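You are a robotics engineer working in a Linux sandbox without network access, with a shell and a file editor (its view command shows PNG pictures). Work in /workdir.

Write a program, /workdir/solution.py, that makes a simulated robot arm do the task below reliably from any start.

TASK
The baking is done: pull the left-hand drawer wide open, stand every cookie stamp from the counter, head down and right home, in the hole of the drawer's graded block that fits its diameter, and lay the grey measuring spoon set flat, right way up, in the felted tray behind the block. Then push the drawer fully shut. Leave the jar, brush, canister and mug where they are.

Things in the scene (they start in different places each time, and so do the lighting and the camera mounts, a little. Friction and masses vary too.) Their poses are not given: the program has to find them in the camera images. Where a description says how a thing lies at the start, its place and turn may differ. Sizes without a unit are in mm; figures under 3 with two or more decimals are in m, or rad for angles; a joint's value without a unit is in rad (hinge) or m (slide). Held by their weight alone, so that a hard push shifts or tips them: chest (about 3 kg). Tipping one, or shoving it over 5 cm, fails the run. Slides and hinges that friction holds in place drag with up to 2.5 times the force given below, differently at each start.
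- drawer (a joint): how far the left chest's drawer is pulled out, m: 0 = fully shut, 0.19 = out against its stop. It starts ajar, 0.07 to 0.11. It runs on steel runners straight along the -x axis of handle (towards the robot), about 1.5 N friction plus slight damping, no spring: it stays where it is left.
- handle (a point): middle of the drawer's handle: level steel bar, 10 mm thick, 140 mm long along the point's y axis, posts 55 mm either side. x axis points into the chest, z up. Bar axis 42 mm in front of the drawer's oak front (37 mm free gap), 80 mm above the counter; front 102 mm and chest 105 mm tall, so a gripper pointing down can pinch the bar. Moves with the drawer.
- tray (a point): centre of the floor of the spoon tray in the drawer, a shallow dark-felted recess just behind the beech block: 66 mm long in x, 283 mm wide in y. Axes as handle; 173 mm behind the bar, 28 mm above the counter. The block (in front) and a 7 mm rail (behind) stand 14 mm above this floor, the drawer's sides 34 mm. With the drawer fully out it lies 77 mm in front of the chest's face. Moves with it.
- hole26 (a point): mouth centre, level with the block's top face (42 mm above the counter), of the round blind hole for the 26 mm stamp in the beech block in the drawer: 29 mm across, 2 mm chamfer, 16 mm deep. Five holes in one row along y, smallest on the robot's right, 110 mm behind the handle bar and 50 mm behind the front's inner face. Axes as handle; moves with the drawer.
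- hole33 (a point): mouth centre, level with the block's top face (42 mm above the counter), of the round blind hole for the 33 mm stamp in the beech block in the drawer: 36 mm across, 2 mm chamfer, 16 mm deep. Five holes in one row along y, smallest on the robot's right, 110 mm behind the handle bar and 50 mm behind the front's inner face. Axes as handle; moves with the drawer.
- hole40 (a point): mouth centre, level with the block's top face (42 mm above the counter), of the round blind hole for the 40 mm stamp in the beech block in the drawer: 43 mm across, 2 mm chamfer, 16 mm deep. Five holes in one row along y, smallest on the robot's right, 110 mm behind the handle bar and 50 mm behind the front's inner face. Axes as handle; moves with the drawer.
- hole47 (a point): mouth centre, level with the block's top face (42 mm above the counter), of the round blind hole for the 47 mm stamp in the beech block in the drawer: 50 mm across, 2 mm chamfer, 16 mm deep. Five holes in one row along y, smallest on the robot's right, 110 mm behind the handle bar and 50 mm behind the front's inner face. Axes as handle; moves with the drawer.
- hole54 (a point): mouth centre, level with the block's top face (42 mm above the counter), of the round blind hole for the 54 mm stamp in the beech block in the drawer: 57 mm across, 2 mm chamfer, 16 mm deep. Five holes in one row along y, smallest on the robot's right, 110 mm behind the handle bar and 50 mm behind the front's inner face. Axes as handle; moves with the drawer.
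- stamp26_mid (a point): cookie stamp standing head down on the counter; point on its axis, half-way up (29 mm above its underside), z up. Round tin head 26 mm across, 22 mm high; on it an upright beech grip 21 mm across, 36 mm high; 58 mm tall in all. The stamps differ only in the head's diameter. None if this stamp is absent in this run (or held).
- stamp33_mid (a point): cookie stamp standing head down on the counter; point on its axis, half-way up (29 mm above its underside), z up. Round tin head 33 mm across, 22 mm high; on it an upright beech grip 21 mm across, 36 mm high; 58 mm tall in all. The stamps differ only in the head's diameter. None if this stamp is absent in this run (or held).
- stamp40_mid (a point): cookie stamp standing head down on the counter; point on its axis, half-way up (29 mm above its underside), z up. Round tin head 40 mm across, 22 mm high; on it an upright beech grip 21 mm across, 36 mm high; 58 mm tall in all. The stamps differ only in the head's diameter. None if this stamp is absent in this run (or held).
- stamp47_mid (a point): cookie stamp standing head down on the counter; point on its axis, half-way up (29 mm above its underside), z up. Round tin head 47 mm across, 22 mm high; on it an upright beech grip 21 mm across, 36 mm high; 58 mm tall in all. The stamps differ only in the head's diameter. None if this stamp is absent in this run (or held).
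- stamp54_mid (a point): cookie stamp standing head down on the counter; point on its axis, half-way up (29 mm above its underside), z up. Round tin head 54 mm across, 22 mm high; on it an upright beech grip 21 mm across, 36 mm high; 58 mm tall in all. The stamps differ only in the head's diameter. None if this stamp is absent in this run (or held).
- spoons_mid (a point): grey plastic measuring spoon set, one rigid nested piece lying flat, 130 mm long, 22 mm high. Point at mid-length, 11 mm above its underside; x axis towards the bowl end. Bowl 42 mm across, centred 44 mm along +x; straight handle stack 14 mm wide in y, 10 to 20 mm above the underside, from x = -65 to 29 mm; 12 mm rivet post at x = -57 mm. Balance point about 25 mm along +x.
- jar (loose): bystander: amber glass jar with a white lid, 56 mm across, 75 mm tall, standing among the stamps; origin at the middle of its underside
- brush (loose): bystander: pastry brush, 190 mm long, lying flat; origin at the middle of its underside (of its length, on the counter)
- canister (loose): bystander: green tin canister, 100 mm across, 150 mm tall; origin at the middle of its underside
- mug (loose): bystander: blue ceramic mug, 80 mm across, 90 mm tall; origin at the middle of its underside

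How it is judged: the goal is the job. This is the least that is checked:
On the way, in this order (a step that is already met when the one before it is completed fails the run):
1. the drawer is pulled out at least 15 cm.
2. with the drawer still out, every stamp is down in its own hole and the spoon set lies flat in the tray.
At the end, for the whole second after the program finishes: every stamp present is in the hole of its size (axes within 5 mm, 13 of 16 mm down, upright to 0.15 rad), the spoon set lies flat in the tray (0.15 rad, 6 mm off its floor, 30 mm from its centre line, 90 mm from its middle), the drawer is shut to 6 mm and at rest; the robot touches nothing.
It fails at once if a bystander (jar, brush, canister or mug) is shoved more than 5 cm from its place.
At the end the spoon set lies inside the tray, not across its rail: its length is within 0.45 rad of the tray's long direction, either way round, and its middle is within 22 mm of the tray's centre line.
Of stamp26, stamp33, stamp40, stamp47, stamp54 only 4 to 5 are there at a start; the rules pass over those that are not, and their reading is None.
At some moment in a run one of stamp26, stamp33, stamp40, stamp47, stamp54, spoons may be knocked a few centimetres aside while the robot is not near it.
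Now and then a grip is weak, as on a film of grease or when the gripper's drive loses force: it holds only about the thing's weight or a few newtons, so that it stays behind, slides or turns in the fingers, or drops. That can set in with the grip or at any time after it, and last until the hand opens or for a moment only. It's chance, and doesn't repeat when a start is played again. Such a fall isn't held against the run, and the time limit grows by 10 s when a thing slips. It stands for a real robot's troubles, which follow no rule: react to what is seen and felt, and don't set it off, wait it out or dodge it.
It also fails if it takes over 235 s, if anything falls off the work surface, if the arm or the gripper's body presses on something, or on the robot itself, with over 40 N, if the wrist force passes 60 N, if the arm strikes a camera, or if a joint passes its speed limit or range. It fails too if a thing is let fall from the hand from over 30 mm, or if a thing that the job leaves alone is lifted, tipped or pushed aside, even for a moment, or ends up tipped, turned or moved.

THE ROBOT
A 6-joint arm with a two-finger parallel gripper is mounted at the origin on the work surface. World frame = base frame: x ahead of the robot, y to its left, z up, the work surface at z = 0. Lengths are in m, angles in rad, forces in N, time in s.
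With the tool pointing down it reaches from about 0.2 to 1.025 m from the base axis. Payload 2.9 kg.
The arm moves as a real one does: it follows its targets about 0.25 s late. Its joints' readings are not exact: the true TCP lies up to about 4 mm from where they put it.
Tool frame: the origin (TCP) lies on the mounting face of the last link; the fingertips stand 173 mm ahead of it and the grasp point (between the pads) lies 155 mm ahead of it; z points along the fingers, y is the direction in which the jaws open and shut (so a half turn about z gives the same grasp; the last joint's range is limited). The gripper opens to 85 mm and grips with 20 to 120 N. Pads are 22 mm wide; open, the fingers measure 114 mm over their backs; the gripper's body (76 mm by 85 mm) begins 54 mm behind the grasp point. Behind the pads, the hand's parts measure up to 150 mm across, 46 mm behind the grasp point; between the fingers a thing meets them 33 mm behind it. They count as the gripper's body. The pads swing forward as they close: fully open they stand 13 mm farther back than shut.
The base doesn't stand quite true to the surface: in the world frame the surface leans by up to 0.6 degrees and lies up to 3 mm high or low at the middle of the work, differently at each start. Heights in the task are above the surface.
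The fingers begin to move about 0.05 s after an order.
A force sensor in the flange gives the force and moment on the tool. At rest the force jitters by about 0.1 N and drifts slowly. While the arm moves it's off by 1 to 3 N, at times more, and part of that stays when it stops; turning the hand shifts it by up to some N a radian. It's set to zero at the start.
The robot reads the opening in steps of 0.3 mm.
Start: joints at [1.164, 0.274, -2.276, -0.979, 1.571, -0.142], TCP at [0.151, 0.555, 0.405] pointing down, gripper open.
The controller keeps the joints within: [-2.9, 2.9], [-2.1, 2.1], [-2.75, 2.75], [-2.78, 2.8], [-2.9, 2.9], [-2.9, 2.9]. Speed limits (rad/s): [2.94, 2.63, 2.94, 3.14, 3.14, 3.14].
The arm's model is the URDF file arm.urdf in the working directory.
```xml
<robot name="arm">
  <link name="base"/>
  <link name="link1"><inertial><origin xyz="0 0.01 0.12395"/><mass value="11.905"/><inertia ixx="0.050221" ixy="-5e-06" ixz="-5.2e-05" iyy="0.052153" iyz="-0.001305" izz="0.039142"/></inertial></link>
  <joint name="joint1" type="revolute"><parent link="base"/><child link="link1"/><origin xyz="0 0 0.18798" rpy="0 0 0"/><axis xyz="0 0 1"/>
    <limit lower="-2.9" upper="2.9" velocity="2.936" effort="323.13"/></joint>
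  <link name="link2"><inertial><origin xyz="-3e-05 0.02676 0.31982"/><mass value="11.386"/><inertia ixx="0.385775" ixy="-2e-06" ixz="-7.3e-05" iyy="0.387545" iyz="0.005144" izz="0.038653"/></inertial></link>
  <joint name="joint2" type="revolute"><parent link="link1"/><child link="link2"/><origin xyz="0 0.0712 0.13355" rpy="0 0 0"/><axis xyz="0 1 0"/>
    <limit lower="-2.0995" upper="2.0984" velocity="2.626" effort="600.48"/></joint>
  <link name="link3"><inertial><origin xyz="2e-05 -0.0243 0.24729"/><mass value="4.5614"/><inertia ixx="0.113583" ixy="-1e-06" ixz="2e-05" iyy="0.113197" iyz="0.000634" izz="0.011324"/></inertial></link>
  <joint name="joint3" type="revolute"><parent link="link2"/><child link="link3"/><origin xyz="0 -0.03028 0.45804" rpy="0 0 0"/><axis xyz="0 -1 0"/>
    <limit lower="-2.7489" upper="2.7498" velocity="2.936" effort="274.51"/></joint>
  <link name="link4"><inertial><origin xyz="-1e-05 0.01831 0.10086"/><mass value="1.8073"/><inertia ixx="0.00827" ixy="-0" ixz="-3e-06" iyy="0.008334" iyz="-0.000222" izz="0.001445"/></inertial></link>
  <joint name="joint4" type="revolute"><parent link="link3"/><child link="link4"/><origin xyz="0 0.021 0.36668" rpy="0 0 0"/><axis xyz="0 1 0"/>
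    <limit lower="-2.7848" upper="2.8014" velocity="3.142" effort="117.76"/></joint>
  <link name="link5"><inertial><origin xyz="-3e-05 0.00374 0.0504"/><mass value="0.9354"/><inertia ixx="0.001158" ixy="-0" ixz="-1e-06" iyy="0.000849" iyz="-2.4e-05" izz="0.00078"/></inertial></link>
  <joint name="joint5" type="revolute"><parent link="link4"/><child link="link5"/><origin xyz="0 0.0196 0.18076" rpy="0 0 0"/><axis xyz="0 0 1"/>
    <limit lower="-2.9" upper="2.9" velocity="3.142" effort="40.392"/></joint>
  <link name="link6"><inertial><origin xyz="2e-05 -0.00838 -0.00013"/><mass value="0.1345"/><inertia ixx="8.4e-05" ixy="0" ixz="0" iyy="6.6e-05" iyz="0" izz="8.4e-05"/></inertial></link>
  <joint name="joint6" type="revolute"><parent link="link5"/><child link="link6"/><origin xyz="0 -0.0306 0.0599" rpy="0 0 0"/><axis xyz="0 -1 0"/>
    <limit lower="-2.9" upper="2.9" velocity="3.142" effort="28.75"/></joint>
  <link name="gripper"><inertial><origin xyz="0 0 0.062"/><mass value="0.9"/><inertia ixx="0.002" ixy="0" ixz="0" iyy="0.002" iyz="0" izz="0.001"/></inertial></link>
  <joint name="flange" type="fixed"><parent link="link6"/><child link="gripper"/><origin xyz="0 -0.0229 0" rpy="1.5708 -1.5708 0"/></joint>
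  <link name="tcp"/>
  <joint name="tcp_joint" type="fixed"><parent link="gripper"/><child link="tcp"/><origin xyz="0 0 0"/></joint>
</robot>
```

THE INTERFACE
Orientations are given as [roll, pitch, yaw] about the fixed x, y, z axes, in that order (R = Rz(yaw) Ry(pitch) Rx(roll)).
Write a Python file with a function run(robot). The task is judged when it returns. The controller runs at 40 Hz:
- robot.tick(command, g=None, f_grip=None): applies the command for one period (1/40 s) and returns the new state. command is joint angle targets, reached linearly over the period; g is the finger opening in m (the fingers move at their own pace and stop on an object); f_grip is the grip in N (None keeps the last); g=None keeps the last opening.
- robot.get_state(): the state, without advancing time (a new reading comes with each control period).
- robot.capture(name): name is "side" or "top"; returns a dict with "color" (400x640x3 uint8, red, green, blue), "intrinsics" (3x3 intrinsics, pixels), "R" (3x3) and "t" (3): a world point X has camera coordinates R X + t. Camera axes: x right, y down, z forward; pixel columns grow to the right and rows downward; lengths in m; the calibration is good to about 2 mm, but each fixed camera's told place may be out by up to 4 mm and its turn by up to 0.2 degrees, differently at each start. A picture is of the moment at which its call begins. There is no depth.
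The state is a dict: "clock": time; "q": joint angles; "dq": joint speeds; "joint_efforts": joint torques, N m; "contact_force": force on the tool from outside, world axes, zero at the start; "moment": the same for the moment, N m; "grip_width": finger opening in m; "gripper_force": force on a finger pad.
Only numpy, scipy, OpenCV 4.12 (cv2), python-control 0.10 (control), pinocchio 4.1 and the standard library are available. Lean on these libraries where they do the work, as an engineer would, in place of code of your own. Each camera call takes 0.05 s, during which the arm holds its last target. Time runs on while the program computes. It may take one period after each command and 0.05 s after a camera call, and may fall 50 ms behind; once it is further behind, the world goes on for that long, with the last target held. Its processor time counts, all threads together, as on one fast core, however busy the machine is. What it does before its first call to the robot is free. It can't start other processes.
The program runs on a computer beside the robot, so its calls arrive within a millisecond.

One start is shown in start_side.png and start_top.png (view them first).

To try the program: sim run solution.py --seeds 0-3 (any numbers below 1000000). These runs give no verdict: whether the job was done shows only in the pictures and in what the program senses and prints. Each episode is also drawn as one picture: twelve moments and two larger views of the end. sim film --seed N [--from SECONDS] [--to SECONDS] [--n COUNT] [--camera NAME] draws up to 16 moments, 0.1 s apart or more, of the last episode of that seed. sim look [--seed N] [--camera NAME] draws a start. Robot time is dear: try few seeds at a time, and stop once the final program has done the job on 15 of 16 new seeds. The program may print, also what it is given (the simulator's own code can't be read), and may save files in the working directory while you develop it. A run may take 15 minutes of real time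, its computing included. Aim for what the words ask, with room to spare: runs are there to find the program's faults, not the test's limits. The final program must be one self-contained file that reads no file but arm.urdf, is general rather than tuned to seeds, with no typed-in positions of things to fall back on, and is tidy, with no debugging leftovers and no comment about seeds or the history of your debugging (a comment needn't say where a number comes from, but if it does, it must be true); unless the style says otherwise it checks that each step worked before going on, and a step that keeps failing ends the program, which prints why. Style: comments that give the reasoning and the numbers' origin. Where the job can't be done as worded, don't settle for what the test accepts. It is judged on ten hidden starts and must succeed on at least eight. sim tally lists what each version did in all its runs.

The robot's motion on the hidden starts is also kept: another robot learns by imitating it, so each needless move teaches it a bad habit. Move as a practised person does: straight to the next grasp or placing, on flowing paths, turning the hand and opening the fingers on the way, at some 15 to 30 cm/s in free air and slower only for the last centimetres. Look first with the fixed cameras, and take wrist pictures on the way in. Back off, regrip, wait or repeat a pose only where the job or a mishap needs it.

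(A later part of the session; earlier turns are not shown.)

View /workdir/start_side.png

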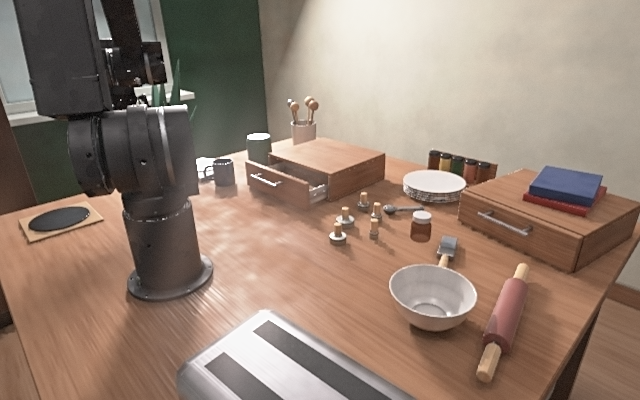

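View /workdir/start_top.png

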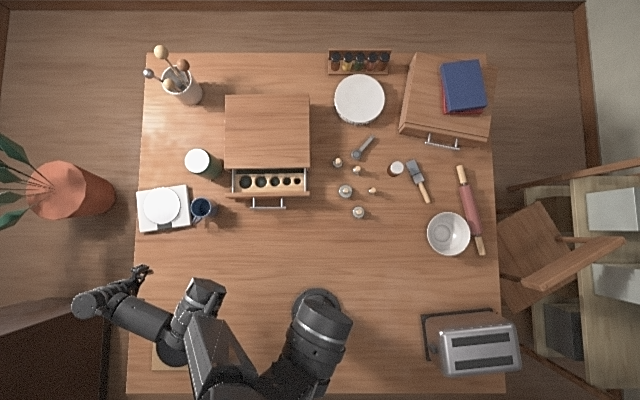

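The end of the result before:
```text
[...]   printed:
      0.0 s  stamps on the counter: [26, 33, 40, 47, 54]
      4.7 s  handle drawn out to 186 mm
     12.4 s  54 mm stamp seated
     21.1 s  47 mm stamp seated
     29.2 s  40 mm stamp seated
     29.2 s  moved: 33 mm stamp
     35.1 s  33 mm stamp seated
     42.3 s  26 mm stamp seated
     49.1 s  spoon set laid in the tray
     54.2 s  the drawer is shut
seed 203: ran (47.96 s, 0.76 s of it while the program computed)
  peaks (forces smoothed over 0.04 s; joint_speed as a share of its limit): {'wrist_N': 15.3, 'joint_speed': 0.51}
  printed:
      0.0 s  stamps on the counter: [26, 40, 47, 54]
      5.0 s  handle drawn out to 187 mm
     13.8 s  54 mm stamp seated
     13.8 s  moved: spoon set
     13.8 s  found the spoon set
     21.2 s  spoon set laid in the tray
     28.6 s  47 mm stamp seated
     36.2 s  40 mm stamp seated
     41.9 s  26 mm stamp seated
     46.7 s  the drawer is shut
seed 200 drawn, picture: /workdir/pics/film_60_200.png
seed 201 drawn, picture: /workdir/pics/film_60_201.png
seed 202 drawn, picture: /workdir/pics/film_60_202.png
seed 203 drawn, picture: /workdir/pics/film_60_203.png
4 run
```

```bash
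cd /workdir; md5sum solution.py; ls pics/film_*_20[0-9].png; sim tally | tail -20
```

View /workdir/pics/film_60_203.png

```text
667a0018521317205ffe4aa60ee5a3f1  solution.py
pics/film_60_200.png
pics/film_60_201.png
pics/film_60_202.png
pics/film_60_203.png
versions 1-9: 37 runs
version 10, dev/run.py: 2 runs, on seeds 7,21; peak wrist force 39 N, highest fall 1 mm, largest shift of a thing to be left alone 0 mm
version 11, dev/run.py: 4 runs, on seeds 8-11; peak wrist force 65 N, highest fall 0 mm, largest shift of a thing to be left alone 0 mm
version 12, dev/run.py: 2 runs, on seeds 10-11; peak wrist force 16 N, highest fall 0 mm, largest shift of a thing to be left alone 0 mm
version 13, dev/run2.py: 1 runs, on seeds 6; peak wrist force 35 N, highest fall 71 mm, largest shift of a thing to be left alone 0 mm
version 14, dev/run.py: 4 runs, on seeds 117,123,140,144; peak wrist force 19 N, highest fall 3 mm, largest shift of a thing to be left alone 0 mm
version 15, dev/run2.py: 1 runs, on seeds 7; peak wrist force 30 N, highest fall 34 mm, largest shift of a thing to be left alone 0 mm
version 16, dev/run2.py: 1 runs, on seeds 9; peak wrist force 61 N, highest fall 86 mm, largest shift of a thing to be left alone 0 mm
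version 17, dev/run2.py: 1 runs, on seeds 9; peak wrist force 32 N, highest fall 94 mm, largest shift of a thing to be left alone 0 mm
version 18, dev/run2.py: 1 runs, on seeds 7; peak wrist force 16 N, highest fall 35 mm, largest shift of a thing to be left alone 0 mm
version 19, dev/run2.py: 1 runs, on seeds 7; peak wrist force 12 N, highest fall 27 mm, largest shift of a thing to be left alone 0 mm
version 20, dev/run2.py: 1 runs, on seeds 7; peak wrist force 18 N, highest fall 35 mm, largest shift of a thing to be left alone 7 mm
version 21, solution.py as it stands: 4 runs, on seeds 200-203; peak wrist force 16 N, highest fall 0 mm, largest shift of a thing to be left alone 0 mm
```

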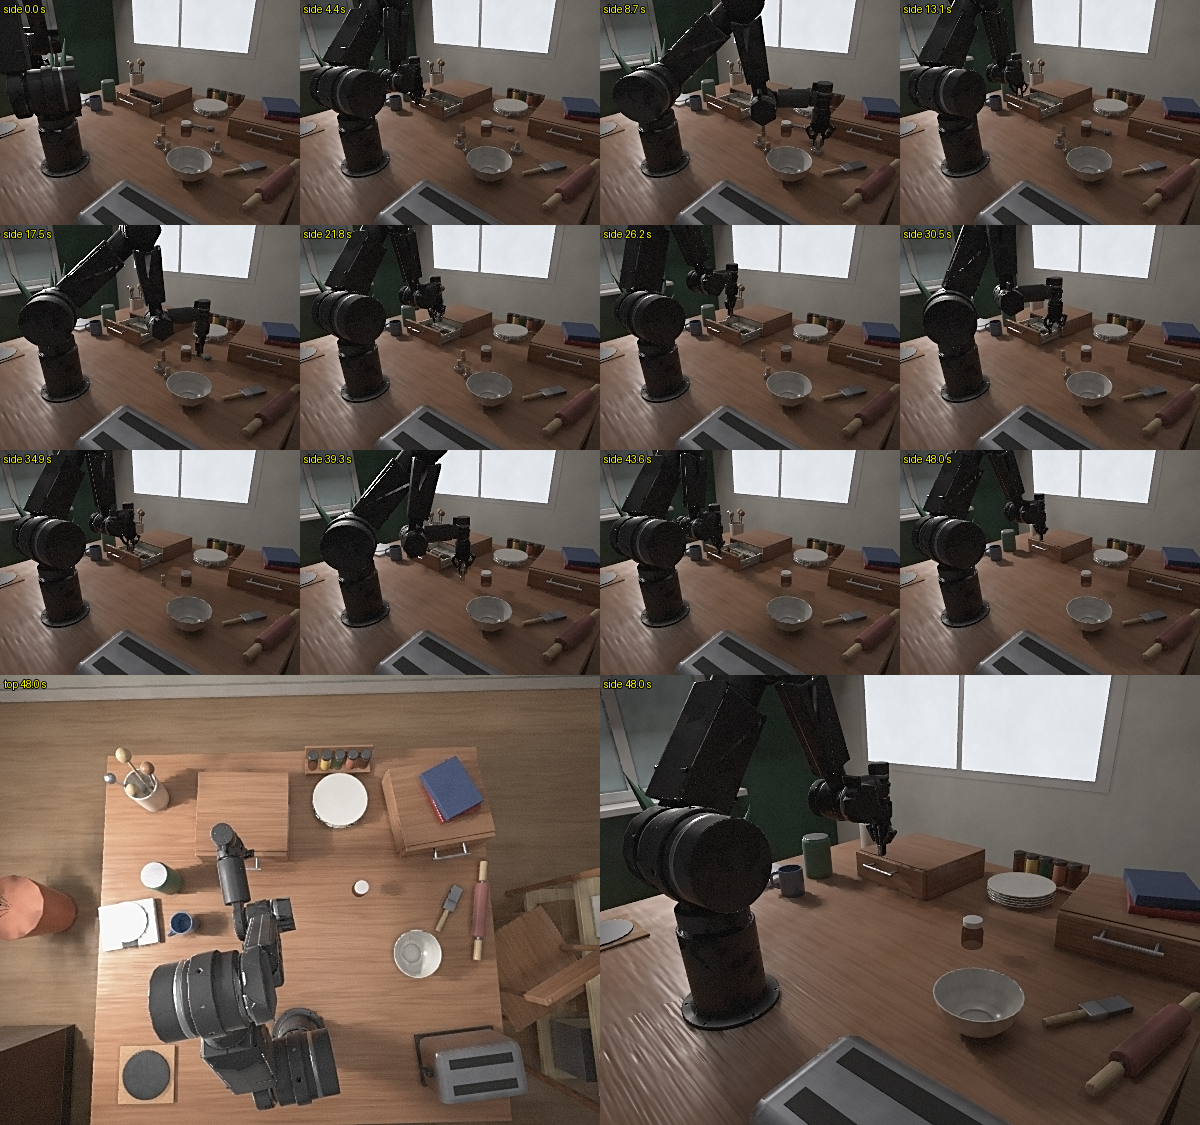

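```bash
cd /workdir; for s in 200 201 202 203; do sim film --seed $s --from 36 --to 54 --n 1 --camera top 2>&1 | tail -2; done; sim film --help 2>&1 | head -20
```

```bash
cd /workdir; cat dev/d_job.py
```

```text
picture: /workdir/pics/part_1_200.png
picture: /workdir/pics/part_2_201.png
picture: /workdir/pics/part_3_202.png
picture: /workdir/pics/part_4_203.png
usage: sim film [-h] [--seed SEED] [--from START] [--to STOP] [--n N]
                [--camera CAMERA]

options:
  -h, --help       show this help message and exit
  --seed SEED
  --from START
  --to STOP
  --n N
  --camera CAMERA
```

```text
# ----------------------------------------------------------------------- calibration

class Estimate:
    """A Kalman filter for constants that are measured linearly."""

    def __init__(self, spreads):
        self.mean, self.cov = np.zeros(len(spreads)), np.diag(spreads) ** 2

    def doubt(self, row):
        return np.sqrt(row @ self.cov @ row)

    def learn(self, row, surprise, noise):
        """A surprise of more than 3 sigma is likelier a mishap, and counts for less."""
        variance = self.doubt(row) ** 2 + noise ** 2
        gain = self.cov @ row / variance / max(1, surprise ** 2 / (9 * variance)) ** 2
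        self.mean = self.mean + gain * surprise
        self.cov = self.cov - np.outer(gain, row @ self.cov)


class HandEye:
    """Turns a place seen by the camera into the arm's own frame.

    The wrist's cap shows an offset that varies linearly over the counter (the task's
    tolerances allow some 5 mm and 4 mm/m).  The fingertips differ from the cap by a
    little more, part of which turns with the base; each seated stamp shows that.
    """

    def __init__(self):
        self.cap = Estimate([0.005, 0.004, 0.004] * 2)
        self.tip = Estimate([0.001] * 4)

    @staticmethod
    def cap_basis(at):
        return np.outer([1, 1j], [1, at.real - 0.5, at.imag]).ravel()

    @staticmethod
    def tip_basis(at):
        return np.outer([1, 1j], [1, at / abs(at)]).ravel()

    def cap_offset(self, at):
        return self.cap_basis(at) @ self.cap.mean

    def __call__(self, at):
        return at + self.cap_offset(at) + self.tip_basis(at) @ self.tip.mean

    def learn_cap(self, seen, felt):
        surprises = xy(felt - seen - self.cap_offset(seen))
        for row, surprise in zip(xy(self.cap_basis(seen)), surprises):
            self.cap.learn(row, surprise, 0.001)

    def learn_seat(self, stamp, pads, hole, pads_at_hole, miss):
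        """`miss` is where the hand ended less where it aimed.  `pads` point along the
        pads, in which direction the error at the stamp was carried to the hole."""
        rows = self.tip_basis(hole) / pads_at_hole - (self.tip_basis(stamp) / pads).real
        start = self.tip.mean
        for row, surprise, noise in zip(xy(rows), xy(miss / pads_at_hole), (0.0015, 0.001)):
            self.tip.learn(row, surprise - row @ (self.tip.mean - start), noise)


# ----------------------------------------------------------------------------- scene

def is_stamp(fit, tolerance=1500):
    """An upright stamp fits its model, and its grip is paler than the wood but not white.

    In the pictures `paler` is over 0.3 for a stamp, even in shade, and under 0.15 for wood.
    """
    paler = fit.shade[0] / fit.shade[-1] - 1 + fit.grey[0]
    return (paler > 0.22 and fit.shade[0] > fit.shade[-1] and fit.grey[0] < 0.7
            and fit.cost < tolerance)


SPOON = "spoon set"
CROWDED = 3000  # a neighbour that is not yet known can triple the cost of a stamp's fit
CONVINCING = 350  # cost saved by a fit to the backdrop: half the least seen for the spoon set


class Scene:
    """Where things are, in the camera's frame.  A thing is a stamp's size, or SPOON."""

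    def __init__(self, view):
        self.drawer = find_drawer(view)
        self.shut = Frame(self.drawer.world(find_opening(view, self.drawer)), self.drawer.yaw)
        self.other_chest, self.crockery = find_other_chest(view), find_crockery(view)
        self.jar, self.spoon = find_jar(view), find_spoon(view)
        if self.spoon is None:
            raise Failure("the spoon set is not to be seen")
        self.standing = {}  # size: place, of the stamps upright on the counter
        self.missing = {}   # thing: where it was last known to be
        self.seated = set()
        self.laid = None    # the spoon set's frame within the drawer
        self.measured = {}  # size: diameter as pictured
        self.count_stamps(view)
        self.backdrop = Backdrop(view, self.discs(but="jar"))

    @property
    def drawn(self):
        return -self.shut.local(self.drawer.at).real

    def hole(self, size):
        return self.drawer.world(1j * HOLE_Y[size])

    def floor(self, at):
        """The height on which a thing that falls at a place comes to rest."""
        p = self.drawer.local(at)
        if abs(p.imag) > 0.15 or p.real < FRONT_OUTER_X:
            return 0
        if p.real > FRONT_INNER_X + self.drawn:
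            return CHEST_TOP
        return BLOCK_TOP if p.real < TRAY_X - 0.033 else TRAY_FLOOR

    def discs(self, but=None):
        """The discs (centre, height, radius) that loose things cover in a picture."""
        stamps = [(s, at, 0) for s, at in self.standing.items()]
        stamps += [(s, self.hole(s), HOLE_FLOOR) for s in self.seated]
        discs = [("jar", self.jar, JAR_TOP, 0.028)]
        discs += [(s, at, base + HEAD_TOP, s / 2e3) for s, at, base in stamps]
        if self.spoon:
            handle = self.spoon.world(np.arange(-0.06, 0.03, 0.01))
            discs += [(SPOON, at, 0.018, 0.007) for at in handle]
            discs += [(SPOON, self.spoon.world(0.044), 0.018, 0.021)]
        return [disc for thing, *disc in discs if thing != but]

    def outline(self, thing):
        """Points round a thing on the counter that must be in sight for it to be fitted."""
        if thing == SPOON:
            return self.spoon.world(grid(-0.075, 0.076, -0.025, 0.026, 0.025)[:, ::2].ravel())
        return self.standing[thing] + 0.03 * turn(np.arange(12) * np.pi / 6)

    def in_sight(self, view, thing):
        return not view.sample(view.hidden, self.outline(thing), 0.03).any()

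    def count_stamps(self, view):
        """Find the stamps, and give them the distinct sizes that fit them best."""
        # Beyond 0.76 m stands the other chest, whose corners can look like a small stamp.
        blobs = [(at, across) for at, across in find_blobs(view, self.discs())
                 if self.drawer.local(at).imag < -FRONT_HALF and abs(at) < 0.76]
        fits = [fit_stamp(view, at, max(26, across - 6), self.discs()
                          + [(o, HEAD_TOP, d / 2e3) for o, d in blobs if o != at], measure=True)
                for at, across in blobs]
        fits = sorted((f for f in fits if is_stamp(f) and f.shade[0] > 1.15 * f.shade[-1]),
                      key=lambda f: f.diameter)
        if len(fits) < 4:
            raise Failure(f"only {len(fits)} stamps are to be seen")

        def mismatch(choice):
            """Heads under 23 mm merge with the grip; a find that is 8 mm off is left out."""
            errors = [max(f.diameter, 23) - size for f, size in zip(*choice)]
            return np.sum(np.square(errors) - 8 ** 2)

        fits, sizes = min(((f, s) for n in (4, 5) for f in combinations(fits, n)
                           for s in combinations(SIZES, n)), key=mismatch)
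        self.measured = {s: f.diameter for s, f in zip(sizes, fits)}
        self.standing = {s: f.at for s, f in zip(sizes, fits)}
        self.standing = {s: self.refit(view, s, at).at for s, at in self.standing.items()}

    def refit(self, view, size, guess, **how):
        return fit_stamp(view, guess, size, self.discs(but=size), **how)

    def lose(self, thing, at=None):
        """Count a thing as missing, from `at` or from its place on the counter."""
        if thing == SPOON:
            at, self.spoon, self.laid = at or self.spoon.at, None, None
        else:
            at = self.standing.pop(thing, at)
            self.seated.discard(thing)
        self.missing[thing] = at

    def locate_drawer(self, view):
        """The open drawer's frame, looked for ever more widely; None if it is hidden."""
        drawer = self.drawer
        frame = track_drawer(view, drawer)
        if frame or not view.sees(drawer.world(0.03 - 0.06j), 0.05):
            return frame
        for bump in 0.014 * turn(np.arange(6) * np.pi / 3):
            rough = track_drawer(view, Frame(drawer.world(bump), drawer.yaw))
            frame = rough and track_drawer(view, rough, support=4)
            if frame:
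                return frame
        if not self.seated and not self.missing and view.sees(drawer.world(0.04), 0.11):
            return find_drawer(view)  # it has not followed the hand
        return None

    def follow_drawer(self, view):
        """Track the open drawer, and check that the stamps in it look seated."""
        frame = self.locate_drawer(view)
        if frame is None:
            return
        self.drawer = frame
        for size in list(self.seated):
            if view.sees(self.hole(size), 0.012, 0.084) and not holds_stamp(view, frame, size):
                self.lose(size, self.hole(size))
        if not self.missing and not self.laid:
            self.backdrop.renew(view, frame)

    def follow_spoon(self, view):
        """Returns whether it has moved."""
        was, now = self.spoon, fit_spoon(view, self.spoon) or find_spoon(view)
        self.spoon = now
        if now is None:
            self.lose(SPOON, was.at)
        return now is None or abs(now.world(0.06) - was.world(0.06)) > 0.004

    def follow_stamp(self, view, size, fit):
        """Given a fit at its former place, returns whether it has moved."""
        at = self.standing[size]
        if not is_stamp(fit, CROWDED):
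            near = [b for b, _ in find_blobs(view, self.discs(but=size))
                    if abs(b - at) < 0.1 and self.floor(b) == 0]
            fit = min((self.refit(view, size, b) for b in near), default=fit,
                      key=lambda f: (not is_stamp(f, CROWDED), f.cost))
        elif not is_stamp(fit):  # by now the newcomer beside it is known
            fit = self.refit(view, size, at)
        if not is_stamp(fit, CROWDED):
            self.lose(size)
            return True
        moved = abs(fit.at - at) > 0.004
        # The light changes as the arm moves, so views of a stamp at rest are averaged.
        self.standing[size] = fit.at if moved else at + 0.25 * (fit.at - at)
        return moved

    def update(self, view):
        """Follow up whatever is in sight; returns the things that have moved."""
        knocked = self.spoon and self.in_sight(view, SPOON) and self.follow_spoon(view)
        fits = {size: self.refit(view, size, at)
                for size, at in self.standing.items() if self.in_sight(view, size)}
        gone_first = sorted(fits, key=lambda size: is_stamp(fits[size], CROWDED))
        moved = {size for size in gone_first if self.follow_stamp(view, size, fits[size])}
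        shuffled = sorted(moved & set(self.standing))
        if len(shuffled) > 1:  # one may have taken another's place
            fits = [self.refit(view, s, self.standing[s], measure=True) for s in shuffled]
            fits.sort(key=lambda f: f.diameter)
            self.standing.update(zip(shuffled, (f.at for f in fits)))
        self.follow_drawer(view)
        return moved | {SPOON} if knocked else moved

    def search(self, view, thing):
        """How a missing thing lies (an Astray or a Frame), or None if it is not in sight."""
        comparison = Comparison(view, self.backdrop, self.discs())
        lost, found = self.missing[thing], []
        for u, v in [view.pixel(lost, 0.025), *comparison.changes(lost)]:
            floor = self.floor(view.point(u, v, BLOCK_TOP))
            at = view.point(u, v, floor + 0.025)
            found.append(comparison.spoon(at, floor) if thing == SPOON else
                         comparison.stamp(thing, at, floor, beech_shade(view, self.drawer)))
        best, saved = max(found, key=lambda f: f[1])
        if not view.sees(best.at, 0.03):
            return None
        if thing != SPOON and best.floor == 0 and best.tilt < 0.7:  # then a finer model applies
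            fit = self.refit(view, thing, best.at)
            if is_stamp(fit):
                return best._replace(at=fit.at, tilt=0)
        return best if saved > CONVINCING else None

    def in_tray(self, spoon):
        """Whether both ends lie well inside the 66 by 283 mm recess."""
        ends = self.drawer.local(spoon.world(np.array([-0.06, 0.06]))) - TRAY_X
        return abs(ends.real).max() < 0.022 and abs(ends.imag).max() < 0.135

    def check_spoon(self, view):
        """The spoon set counts as missing unless it is seen in the tray."""
        at = self.drawer.world(self.laid.at)
        spoon, saved = Comparison(view, self.backdrop, []).spoon(
            at, TRAY_FLOOR, self.drawer.yaw + self.laid.yaw)
        if saved < CONVINCING or not self.in_tray(spoon):
            self.lose(SPOON, at)

    def obstacles(self, but=None):
        """Upright prisms for everything that the hand could meet."""
        drawer = self.drawer
        things = [box(self.shut, FRONT_INNER_X, 0.3, -0.17, 0.17, CHEST_TOP),
                  box(self.other_chest, 0.037, 0.35, -0.17, 0.17, CHEST_TOP),
                  box(drawer, FRONT_OUTER_X, FRONT_INNER_X, -FRONT_HALF, FRONT_HALF, FRONT_TOP),
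                  box(drawer, BAR_X - 0.005, BAR_X + 0.005, -0.07, 0.07, BAR_Z + 0.005),
                  box(drawer, FRONT_INNER_X, 0.2, -0.155, -0.1415, SIDE_TOP),
                  box(drawer, FRONT_INNER_X, 0.2, 0.1415, 0.155, SIDE_TOP),
                  box(drawer, FRONT_INNER_X, TRAY_X - 0.033, -0.15, 0.15, BLOCK_TOP),
                  pillar(self.jar, 0.028, JAR_TOP)]
        things += [pillar(at, radius, BOWL_TOP) for at, radius in self.crockery]
        stamps = [(s, at, 0) for s, at in self.standing.items() if s != but]
        stamps += [(s, self.hole(s), HOLE_FLOOR) for s in self.seated]
        for size, at, base in stamps:
            things += [pillar(at, size / 2e3, base + HEAD_TOP),
                       pillar(at, GRIP_RADIUS, base + STAMP_TOP)]
        if self.spoon and but != SPOON:
            things.append(box(self.spoon, -0.065, 0.065, -0.021, 0.021, 0.022))
        things += [pillar(at, 0.04, self.floor(at) + STAMP_TOP) for at in self.missing.values()]
        return things


# ------------------------------------------------------------------------------- job

STAMP_GRASP_Z = 0.052  # fingertips 12 mm clear of the head, 24 mm of pad on the grip
HOLE_OPENING = 0.029   # 4 mm a side: enough to let go, little enough for the drawer
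SPOON_HOLD = 0.006     # as near the balance point as the pads can be, 6 mm off the bowl
WIDE_OPEN = 0.172      # with less, the hand over the tray would meet the chest's face
INSERT_SPEED = 0.024   # the arm stops within 3 mm from this
TOUCH_SPEED = 0.018    # meeting the rigid counter takes about 1.7 N per mm/s
UPRIGHT = 0.35         # tilted less than this, a stamp falls back onto its head
Grasp = namedtuple("Grasp", "yaw hole_yaw tilt opening score")


def pads(yaw):
    """Unit vector along the pads' width."""
    return 1j * turn(yaw)


def wrist_allows(yaw, at):
    """The last joint stands at about bearing - yaw - 1.75 rad, and ends at 2.9 rad."""
    return abs(np.angle(at) - yaw - 1.75) < 2.5


def within_reach(at, z, yaw, towards):
    """The most upright pose at a place that the arm can take, leaning `towards`."""
< truncated lines 314-688 >
...seen = arm.tool(), scene.standing.pop(size)
        hand, pick, place = complex(*tool.translation[:2]), pads(grasp.yaw), pads(grasp.hole_yaw)

        def along_pads():  # the jaws centre the stamp between them, but not along the pads
            return ((self.to_arm(seen) - hand) / pick).real

        def aim():
            return self.to_arm(scene.hole(size)) - along_pads() * place

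        def glance():
            self.look()
            return aim() - first

        first, foot = aim(), hand + along_pads() * pick
        rim = foot + (size / 2e3 - 0.004) * turn(np.arange(10) * np.pi / 5)
        step, guard = xy(first - hand), self.guard(0.036, 5)
        seat_z = tool.translation[2] + HOLE_FLOOR + step @ self.slope.mean
        doubt = self.slope.doubt(step)
        slow = BLOCK_TOP - HOLE_FLOOR + 0.007 + doubt  # time to settle above the mouth
        hit = self.carry(make_pose(first, seat_z, grasp.hole_yaw, grasp.tilt * place),
                         np.array([(p.real, p.imag, 0.004, 0.004) for p in rim]),
                         lambda left: "there" if left < slow else guard(left),
                         (slow, INSERT_SPEED), glance=(lambda left: left < 0.13, glance))
        if hit == "lost":
            return "lost"
        if hit != "there":  # it hangs low, and has met the block early
            self.shift(0j, 0.014)
            arm.wait(0.25)
        z = self.press_home(seat_z, doubt, tool.actInv(np.array([*xy(foot), 0])))
        if z is None:
            return "lost" if arm.width < 0.012 else "stuck"
        miss = complex(*arm.tool().translation[:2]) - aim()
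        self.slope.learn(step, z - seat_z, 0.001)
        self.to_arm.learn_seat(seen, pick, first, place, miss)
        return "home"

    def press_home(self, seat_z, doubt, foot):
        """Lower the held stamp into its hole; the hand's height once it is home, or None.

        Inside the bore the hand gives way to sideways force.  If the head bears on the
        rim it is slid towards the hole, and failing that lifted and tried where the hole
        most likely is.  `foot` is the middle of its underside in the tool's frame.
        """
        arm = self.arm
        spots = place_of(arm.pose) + grid(-0.012, 0.0121, -0.012, 0.0121, 0.0005)
        belief = (1 + (abs(spots - place_of(arm.pose)) / 0.004) ** 2) ** -2.5
        calm, first_touch, inside = arm.wrench(1, 6), None, False
        lever = arm.tool().rotation @ (foot + [0, 0, GRASP_DEPTH])
        for _ in range(5):
            visited, towards = [], 0j
            while len(visited) < 28:
                x, y, z = arm.tool().translation
                wrench = arm.wrench() - calm
                side = sideways(wrench)
                if arm.width < 0.012:
                    return None
                if z < seat_z - 0.008 - 2 * doubt:  # it is home, and sliding in weak fingers
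                    return z
                if wrench[2] > 1.5 or abs(side) > 0.4:
                    first_touch = first_touch or z
                else:
                    calm = calm + 0.1 * wrench
                if wrench[2] <= 3:
                    give = min(0.004 * max(0, abs(side) - 0.2), 0.008)
                    velocity = make_pose(give * turn(np.angle(side)), -INSERT_SPEED, 0)
                elif inside or z < seat_z + 0.005 or z < first_touch - 0.011:
                    return z
                else:  # the moment about the foot tells which side of the head bears
                    visited.append(complex(x, y))
                    wrench[3:] -= np.cross(lever, wrench[:3])
                    towards -= sideways(wrench)
                    speed = 0.008 * (2 < len(visited) < 22)
                    velocity = make_pose(speed * turn(np.angle(towards)), 0, 0)
                arm.tick(arm.pose + DT * velocity)
            belief *= np.exp(1.5 * np.cos(np.angle(spots - visited[-1]) - np.angle(towards)))
            belief *= 1 - 0.9 * np.exp(-(abs(spots[..., None] - visited).min(2) / 0.0022) ** 4)
            target = spots.flat[np.argmax(blur(belief, 3))]
            self.shift(0j, max(first_touch + 0.003, z + 0.005) - arm.pose[2])
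            self.shift(target - place_of(arm.pose), speed=0.02)
            near = abs(target - spots.mean()) < 0.007
            for _ in range(6):  # a wall beside the lifted head means it was in the hole
                arm.tick()
                inside |= near and abs(sideways(arm.wrench() - calm)) > 1.5
        return None

    # ---- the spoon set

    def stow_spoon(self, doubt=0.0):
        """`doubt` is how much higher it may lie than on the floor under it, after a fall."""
        arm, scene = self.arm, self.scene
        floor, opening = scene.floor(scene.spoon.at), 0.036
        yaw = self.nearest_yaw(scene.spoon.yaw + np.pi / 2, scene.spoon.at)

        def grasp(hold, roll):
            """Fingertips 8 mm up: 6 mm of error leaves them off the counter and on the handles."""
            at, along = self.to_arm(scene.spoon.world(hold)), turn(scene.spoon.yaw)
            z = floor + self.counter_z(at) + TIP_DEPTH + 0.008 + 0.015 * abs(roll)
            upright = within_reach(at, z, yaw, along * (at / along).real)
            return upright + make_pose(0j, 0, 0, 1j * roll * along)

        # Where room is short the hand leans aside, or holds it farther from the bowl.
        options = list(product((SPOON_HOLD, -0.015, -0.035), (0, 0.12, -0.12)))
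        lack = cramping([grasp(*o) for o in options], opening, self.obstacles(SPOON), 0.010)
        hold, roll = options[np.argmin(lack + np.abs(options) @ [30, 4])]
        glance = None if doubt else self.watch(SPOON, lambda: place_of(grasp(hold, roll)))
        hit = self.reach(grasp(hold, roll), opening, self.guard(0.03 + doubt), SPOON,
                         creep=(0.005 + doubt, TOUCH_SPEED), glance=glance)
        if hit == "changed":
            self.let_settle(SPOON)
            return
        self.attempt("lay the spoon set in the tray")
        if hit:
            self.shift(0j, 0.006)
        if hit == "knock" or not self.close_on(0.014):
            self.say("the spoon set is not where it was seen")
            arm.release(opening)
            scene.lose(SPOON)
        else:
            self.lay_spoon(hold, floor, doubt)

    def lay_spoon(self, hold, floor, doubt):
        """Carry the gripped spoon set to the tray, and let go once it bears on the felt."""
        arm, scene = self.arm, self.scene
        spoon, scene.spoon, drawer = scene.spoon, None, scene.drawer
        tray = self.to_arm(drawer.world(TRAY_X))
        yaw = self.nearest_yaw(drawer.yaw, tray)
        heading = spoon.yaw + yaw - arm.pose[3]
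        height = arm.tool().translation[2] - floor - self.counter_z(spoon.at)
        z = self.counter_z(tray) + TRAY_FLOOR + min(height, TIP_DEPTH + 0.014)
        # The knuckles, 60 mm up, just clear the chest's face with the drawer 182 mm out.
        lean = -np.clip((0.182 - scene.drawn) / 0.06, 0, 0.2) * turn(drawer.yaw)
        spine = [self.to_arm(spoon.world(x)) for x in np.linspace(-0.05, 0.045, 5)]
        hit = self.carry(make_pose(tray + hold * turn(heading), z - 0.010, yaw, lean),
                         np.array([(p.real, p.imag, floor + 0.016, 0.02) for p in spine]),
                         self.guard(0.024 + doubt), (0.017 + doubt, INSERT_SPEED),
                         droop=0.03)  # its bowl may swing down
        if hit == "lost":
            self.say("the spoon set slipped from the fingers")
            scene.lose(SPOON, self.last_held)
        else:
            arm.release(0.022)
            scene.laid = Frame(TRAY_X, heading - drawer.yaw)
            self.say("spoon set laid in the tray")

    # ---- mishaps

    def views_of(self, at):
        """Pictures of a place, for which the arm swings to one side and then the other."""
        arm = self.arm
        if abs(place_of(arm.pose) - at) > 0.2:
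            yield self.look(2)
        side = 1 if self.scene.drawer.local(at).imag < -FRONT_HALF else -1
        for swing in (0.55 * side, -0.55 * side):
            aside = 0.52 * turn(min(np.angle(at) + swing, 0.8))  # short of the canister
            goal = make_pose(aside, 0.18, self.nearest_yaw(arm.pose[3], aside))
            self.reach(goal, 0.042, self.guard())
            arm.wait(0.15)
            yield self.look(2)

    def recover(self, thing):
        """Find a missing thing, and take the next step towards putting it away."""
        scene = self.scene
        self.attempt(f"recover the {name(thing)}", 6)
        for view in self.views_of(scene.missing[thing]):
            self.survey(view)  # lest something that was knocked be taken for it
            lying = scene.search(view, thing)
            if thing != SPOON and self.lies_home(view, thing, lying):
                del scene.missing[thing]
                scene.seated.add(thing)
                self.say(f"the {name(thing)} is in its hole")
                return
            if lying:
                del scene.missing[thing]
                self.say(f"found the {name(thing)}")
                (self.recover_spoon if thing == SPOON else self.recover_stamp)(view, lying)
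                return
        raise Failure(f"the {name(thing)} is nowhere to be seen")

    def lies_home(self, view, size, lying):
        """Whether a stamp shows in its own hole, and not askew there or somewhere else."""
        hole = self.scene.hole(size)
        return (view.sees(hole, 0.03) and holds_stamp(view, self.scene.drawer, size)
                and (not lying or abs(lying.at - hole) < 0.008 and lying.tilt < 0.2))

    def recover_spoon(self, view, spoon):
        scene = self.scene
        on_drawer = any(scene.floor(spoon.world(x)) for x in (-0.075, 0, 0.075))
        if scene.in_tray(spoon):
            scene.laid = Frame(scene.drawer.local(spoon.at), spoon.yaw - scene.drawer.yaw)
        elif not on_drawer and is_upside_down(view, fit_spoon(view, spoon) or spoon):
            raise Failure("the spoon set has landed upside down, and cannot be turned over")
        else:
            scene.spoon = spoon
            self.stow_spoon(doubt=0.035 * on_drawer)

    def recover_stamp(self, view, stamp):
        scene = self.scene
        if stamp.floor > 0 or stamp.tilt > UPRIGHT:
            self.stand_up(stamp)
            return
        scene.standing[stamp.size] = scene.refit(view, stamp.size, stamp.at).at
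        if not scene.missing:
            self.stow_stamp(stamp.size)

    def stand_up(self, stamp):
        """Fetch a stamp that has toppled or landed in the drawer, and stand it on the counter.

        A toppled one is gripped across its axis, so that leaning the hand rights it.  If
        there is no room for that it is gripped end to end, or by its head, and only
        moved into the open.
        """
        arm, obstacles = self.arm, self.obstacles()
        x, y, z = stamp.point(0.044)  # the pads then clear the head by 11 mm
        at = self.to_arm(complex(x, y))
        z = self.counter_z(at) + max(z, stamp.floor + TIP_DEPTH) + 0.004
        if stamp.tilt > UPRIGHT:  # within the last joint's range; the jaws square up the rest
            middle = np.angle(at) - 1.75
            tilt = stamp.tilt
            yaws = [middle + np.clip(np.angle(1j * turn(stamp.heading - middle)), -2.7, 2.7)]
        else:
            tilt, yaws = 0, [self.nearest_yaw(yaw, at) for yaw in np.arange(12) * np.pi / 12]
        options = [(within_reach(at, z, yaw, at), opening, tilt)
                   for opening in (0.044, 0.034) for yaw in yaws]
        if tilt > 1:
            for along, angle, width in ((STAMP_TOP / 2, 0, STAMP_TOP),
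                                        (HEAD_TOP / 2, np.pi / 2, stamp.size / 1e3)):
                at = self.to_arm(complex(*stamp.point(along)[:2]))
                yaw = self.nearest_yaw(stamp.heading + angle, at)
                options.append((within_reach(at, z, yaw, at), width + 0.016, 0))
        raised = make_pose(0j, 0.008, 0)  # the floor is met gently, so it need not count
        goal, opening, tilt = min(
            options, key=lambda o: cramping(o[0] + raised, o[1], obstacles, 0.004)[0])
        hit = self.reach(goal, opening, self.guard(0.05), creep=(0.03, TOUCH_SPEED))
        if hit:
            self.shift(0j, 0.006)
        if hit != "knock":
            arm.squeeze()
        if hit == "knock" or arm.width < 2 * GRIP_RADIUS - 0.004:
            arm.release(opening)
            self.scene.lose(stamp.size, stamp.at)
        else:
            self.set_down(stamp.size, tilt)

    def set_down(self, size, tilt):
        """Put the held stamp on a free spot of the counter, undoing its tilt in the hand.

        The hand leans away from the base, by up to 1.3 rad, at which its body is still
        20 mm off the counter; from what tilt remains the stamp falls back onto its head.
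        """
        arm, scene = self.arm, self.scene
        # Candidates are to the right of the drawer, where the hand has its full reach.
        spots = scene.drawer.at.imag * 1j + grid(0.44, 0.6, -0.5, -0.2, 0.02).ravel()
        headings = np.angle(spots) - np.arcsin(0.0815 / abs(spots))
        poses = np.array([make_pose(at, 0.04, heading - np.pi / 2, min(tilt, 1.3) * turn(heading))
                          for at, heading in zip(spots, headings)])
        if not tilt:
            poses[:, 3] = [self.nearest_yaw(arm.pose[3], at) for at in spots]
        balls = np.vstack([hand_balls(0.06), (0, 0, 0, 0.05)])
        room = np.minimum(clearance(poses, balls, self.obstacles()), 0.03)
        goal = poses[np.argmax(room - 0.03 * abs(spots - place_of(arm.pose)) - ~reachable(poses))]
        goal[2] = 0.03 if tilt else TIP_DEPTH
        load = np.array([(*arm.tool().translation - [0, 0, 0.015], 0.04)])
        self.carry(goal, load, self.guard(0.055), (0.034 if tilt else 0.05, TOUCH_SPEED))
        arm.release(max(0.06, arm.width + 0.015))
        arm.wait(0.2)
        scene.lose(size, self.last_held)

    # ---- the whole

    def do(self):
        """Stamps go largest first: their holes are farthest, so none is carried over another."""
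        scene = self.scene
        self.open_drawer()
        self.survey()
        while True:
            if scene.missing:
                self.recover(max(scene.missing, key=lambda thing: 0 if thing == SPOON else thing))
            elif scene.drawn < WIDE_OPEN and (scene.standing or scene.spoon):
                self.open_drawer()
            elif scene.standing:
                self.stow_stamp(max(scene.standing))
            elif scene.spoon:
                self.stow_spoon()
            elif self.shut_drawer():
                self.say("the drawer is shut")
                return
            if not scene.missing and (scene.standing or scene.spoon):
                self.survey()


def run(robot):
    try:
        Job(robot).do()
    except Failure as failure:
        print("Stopped:", failure)
```

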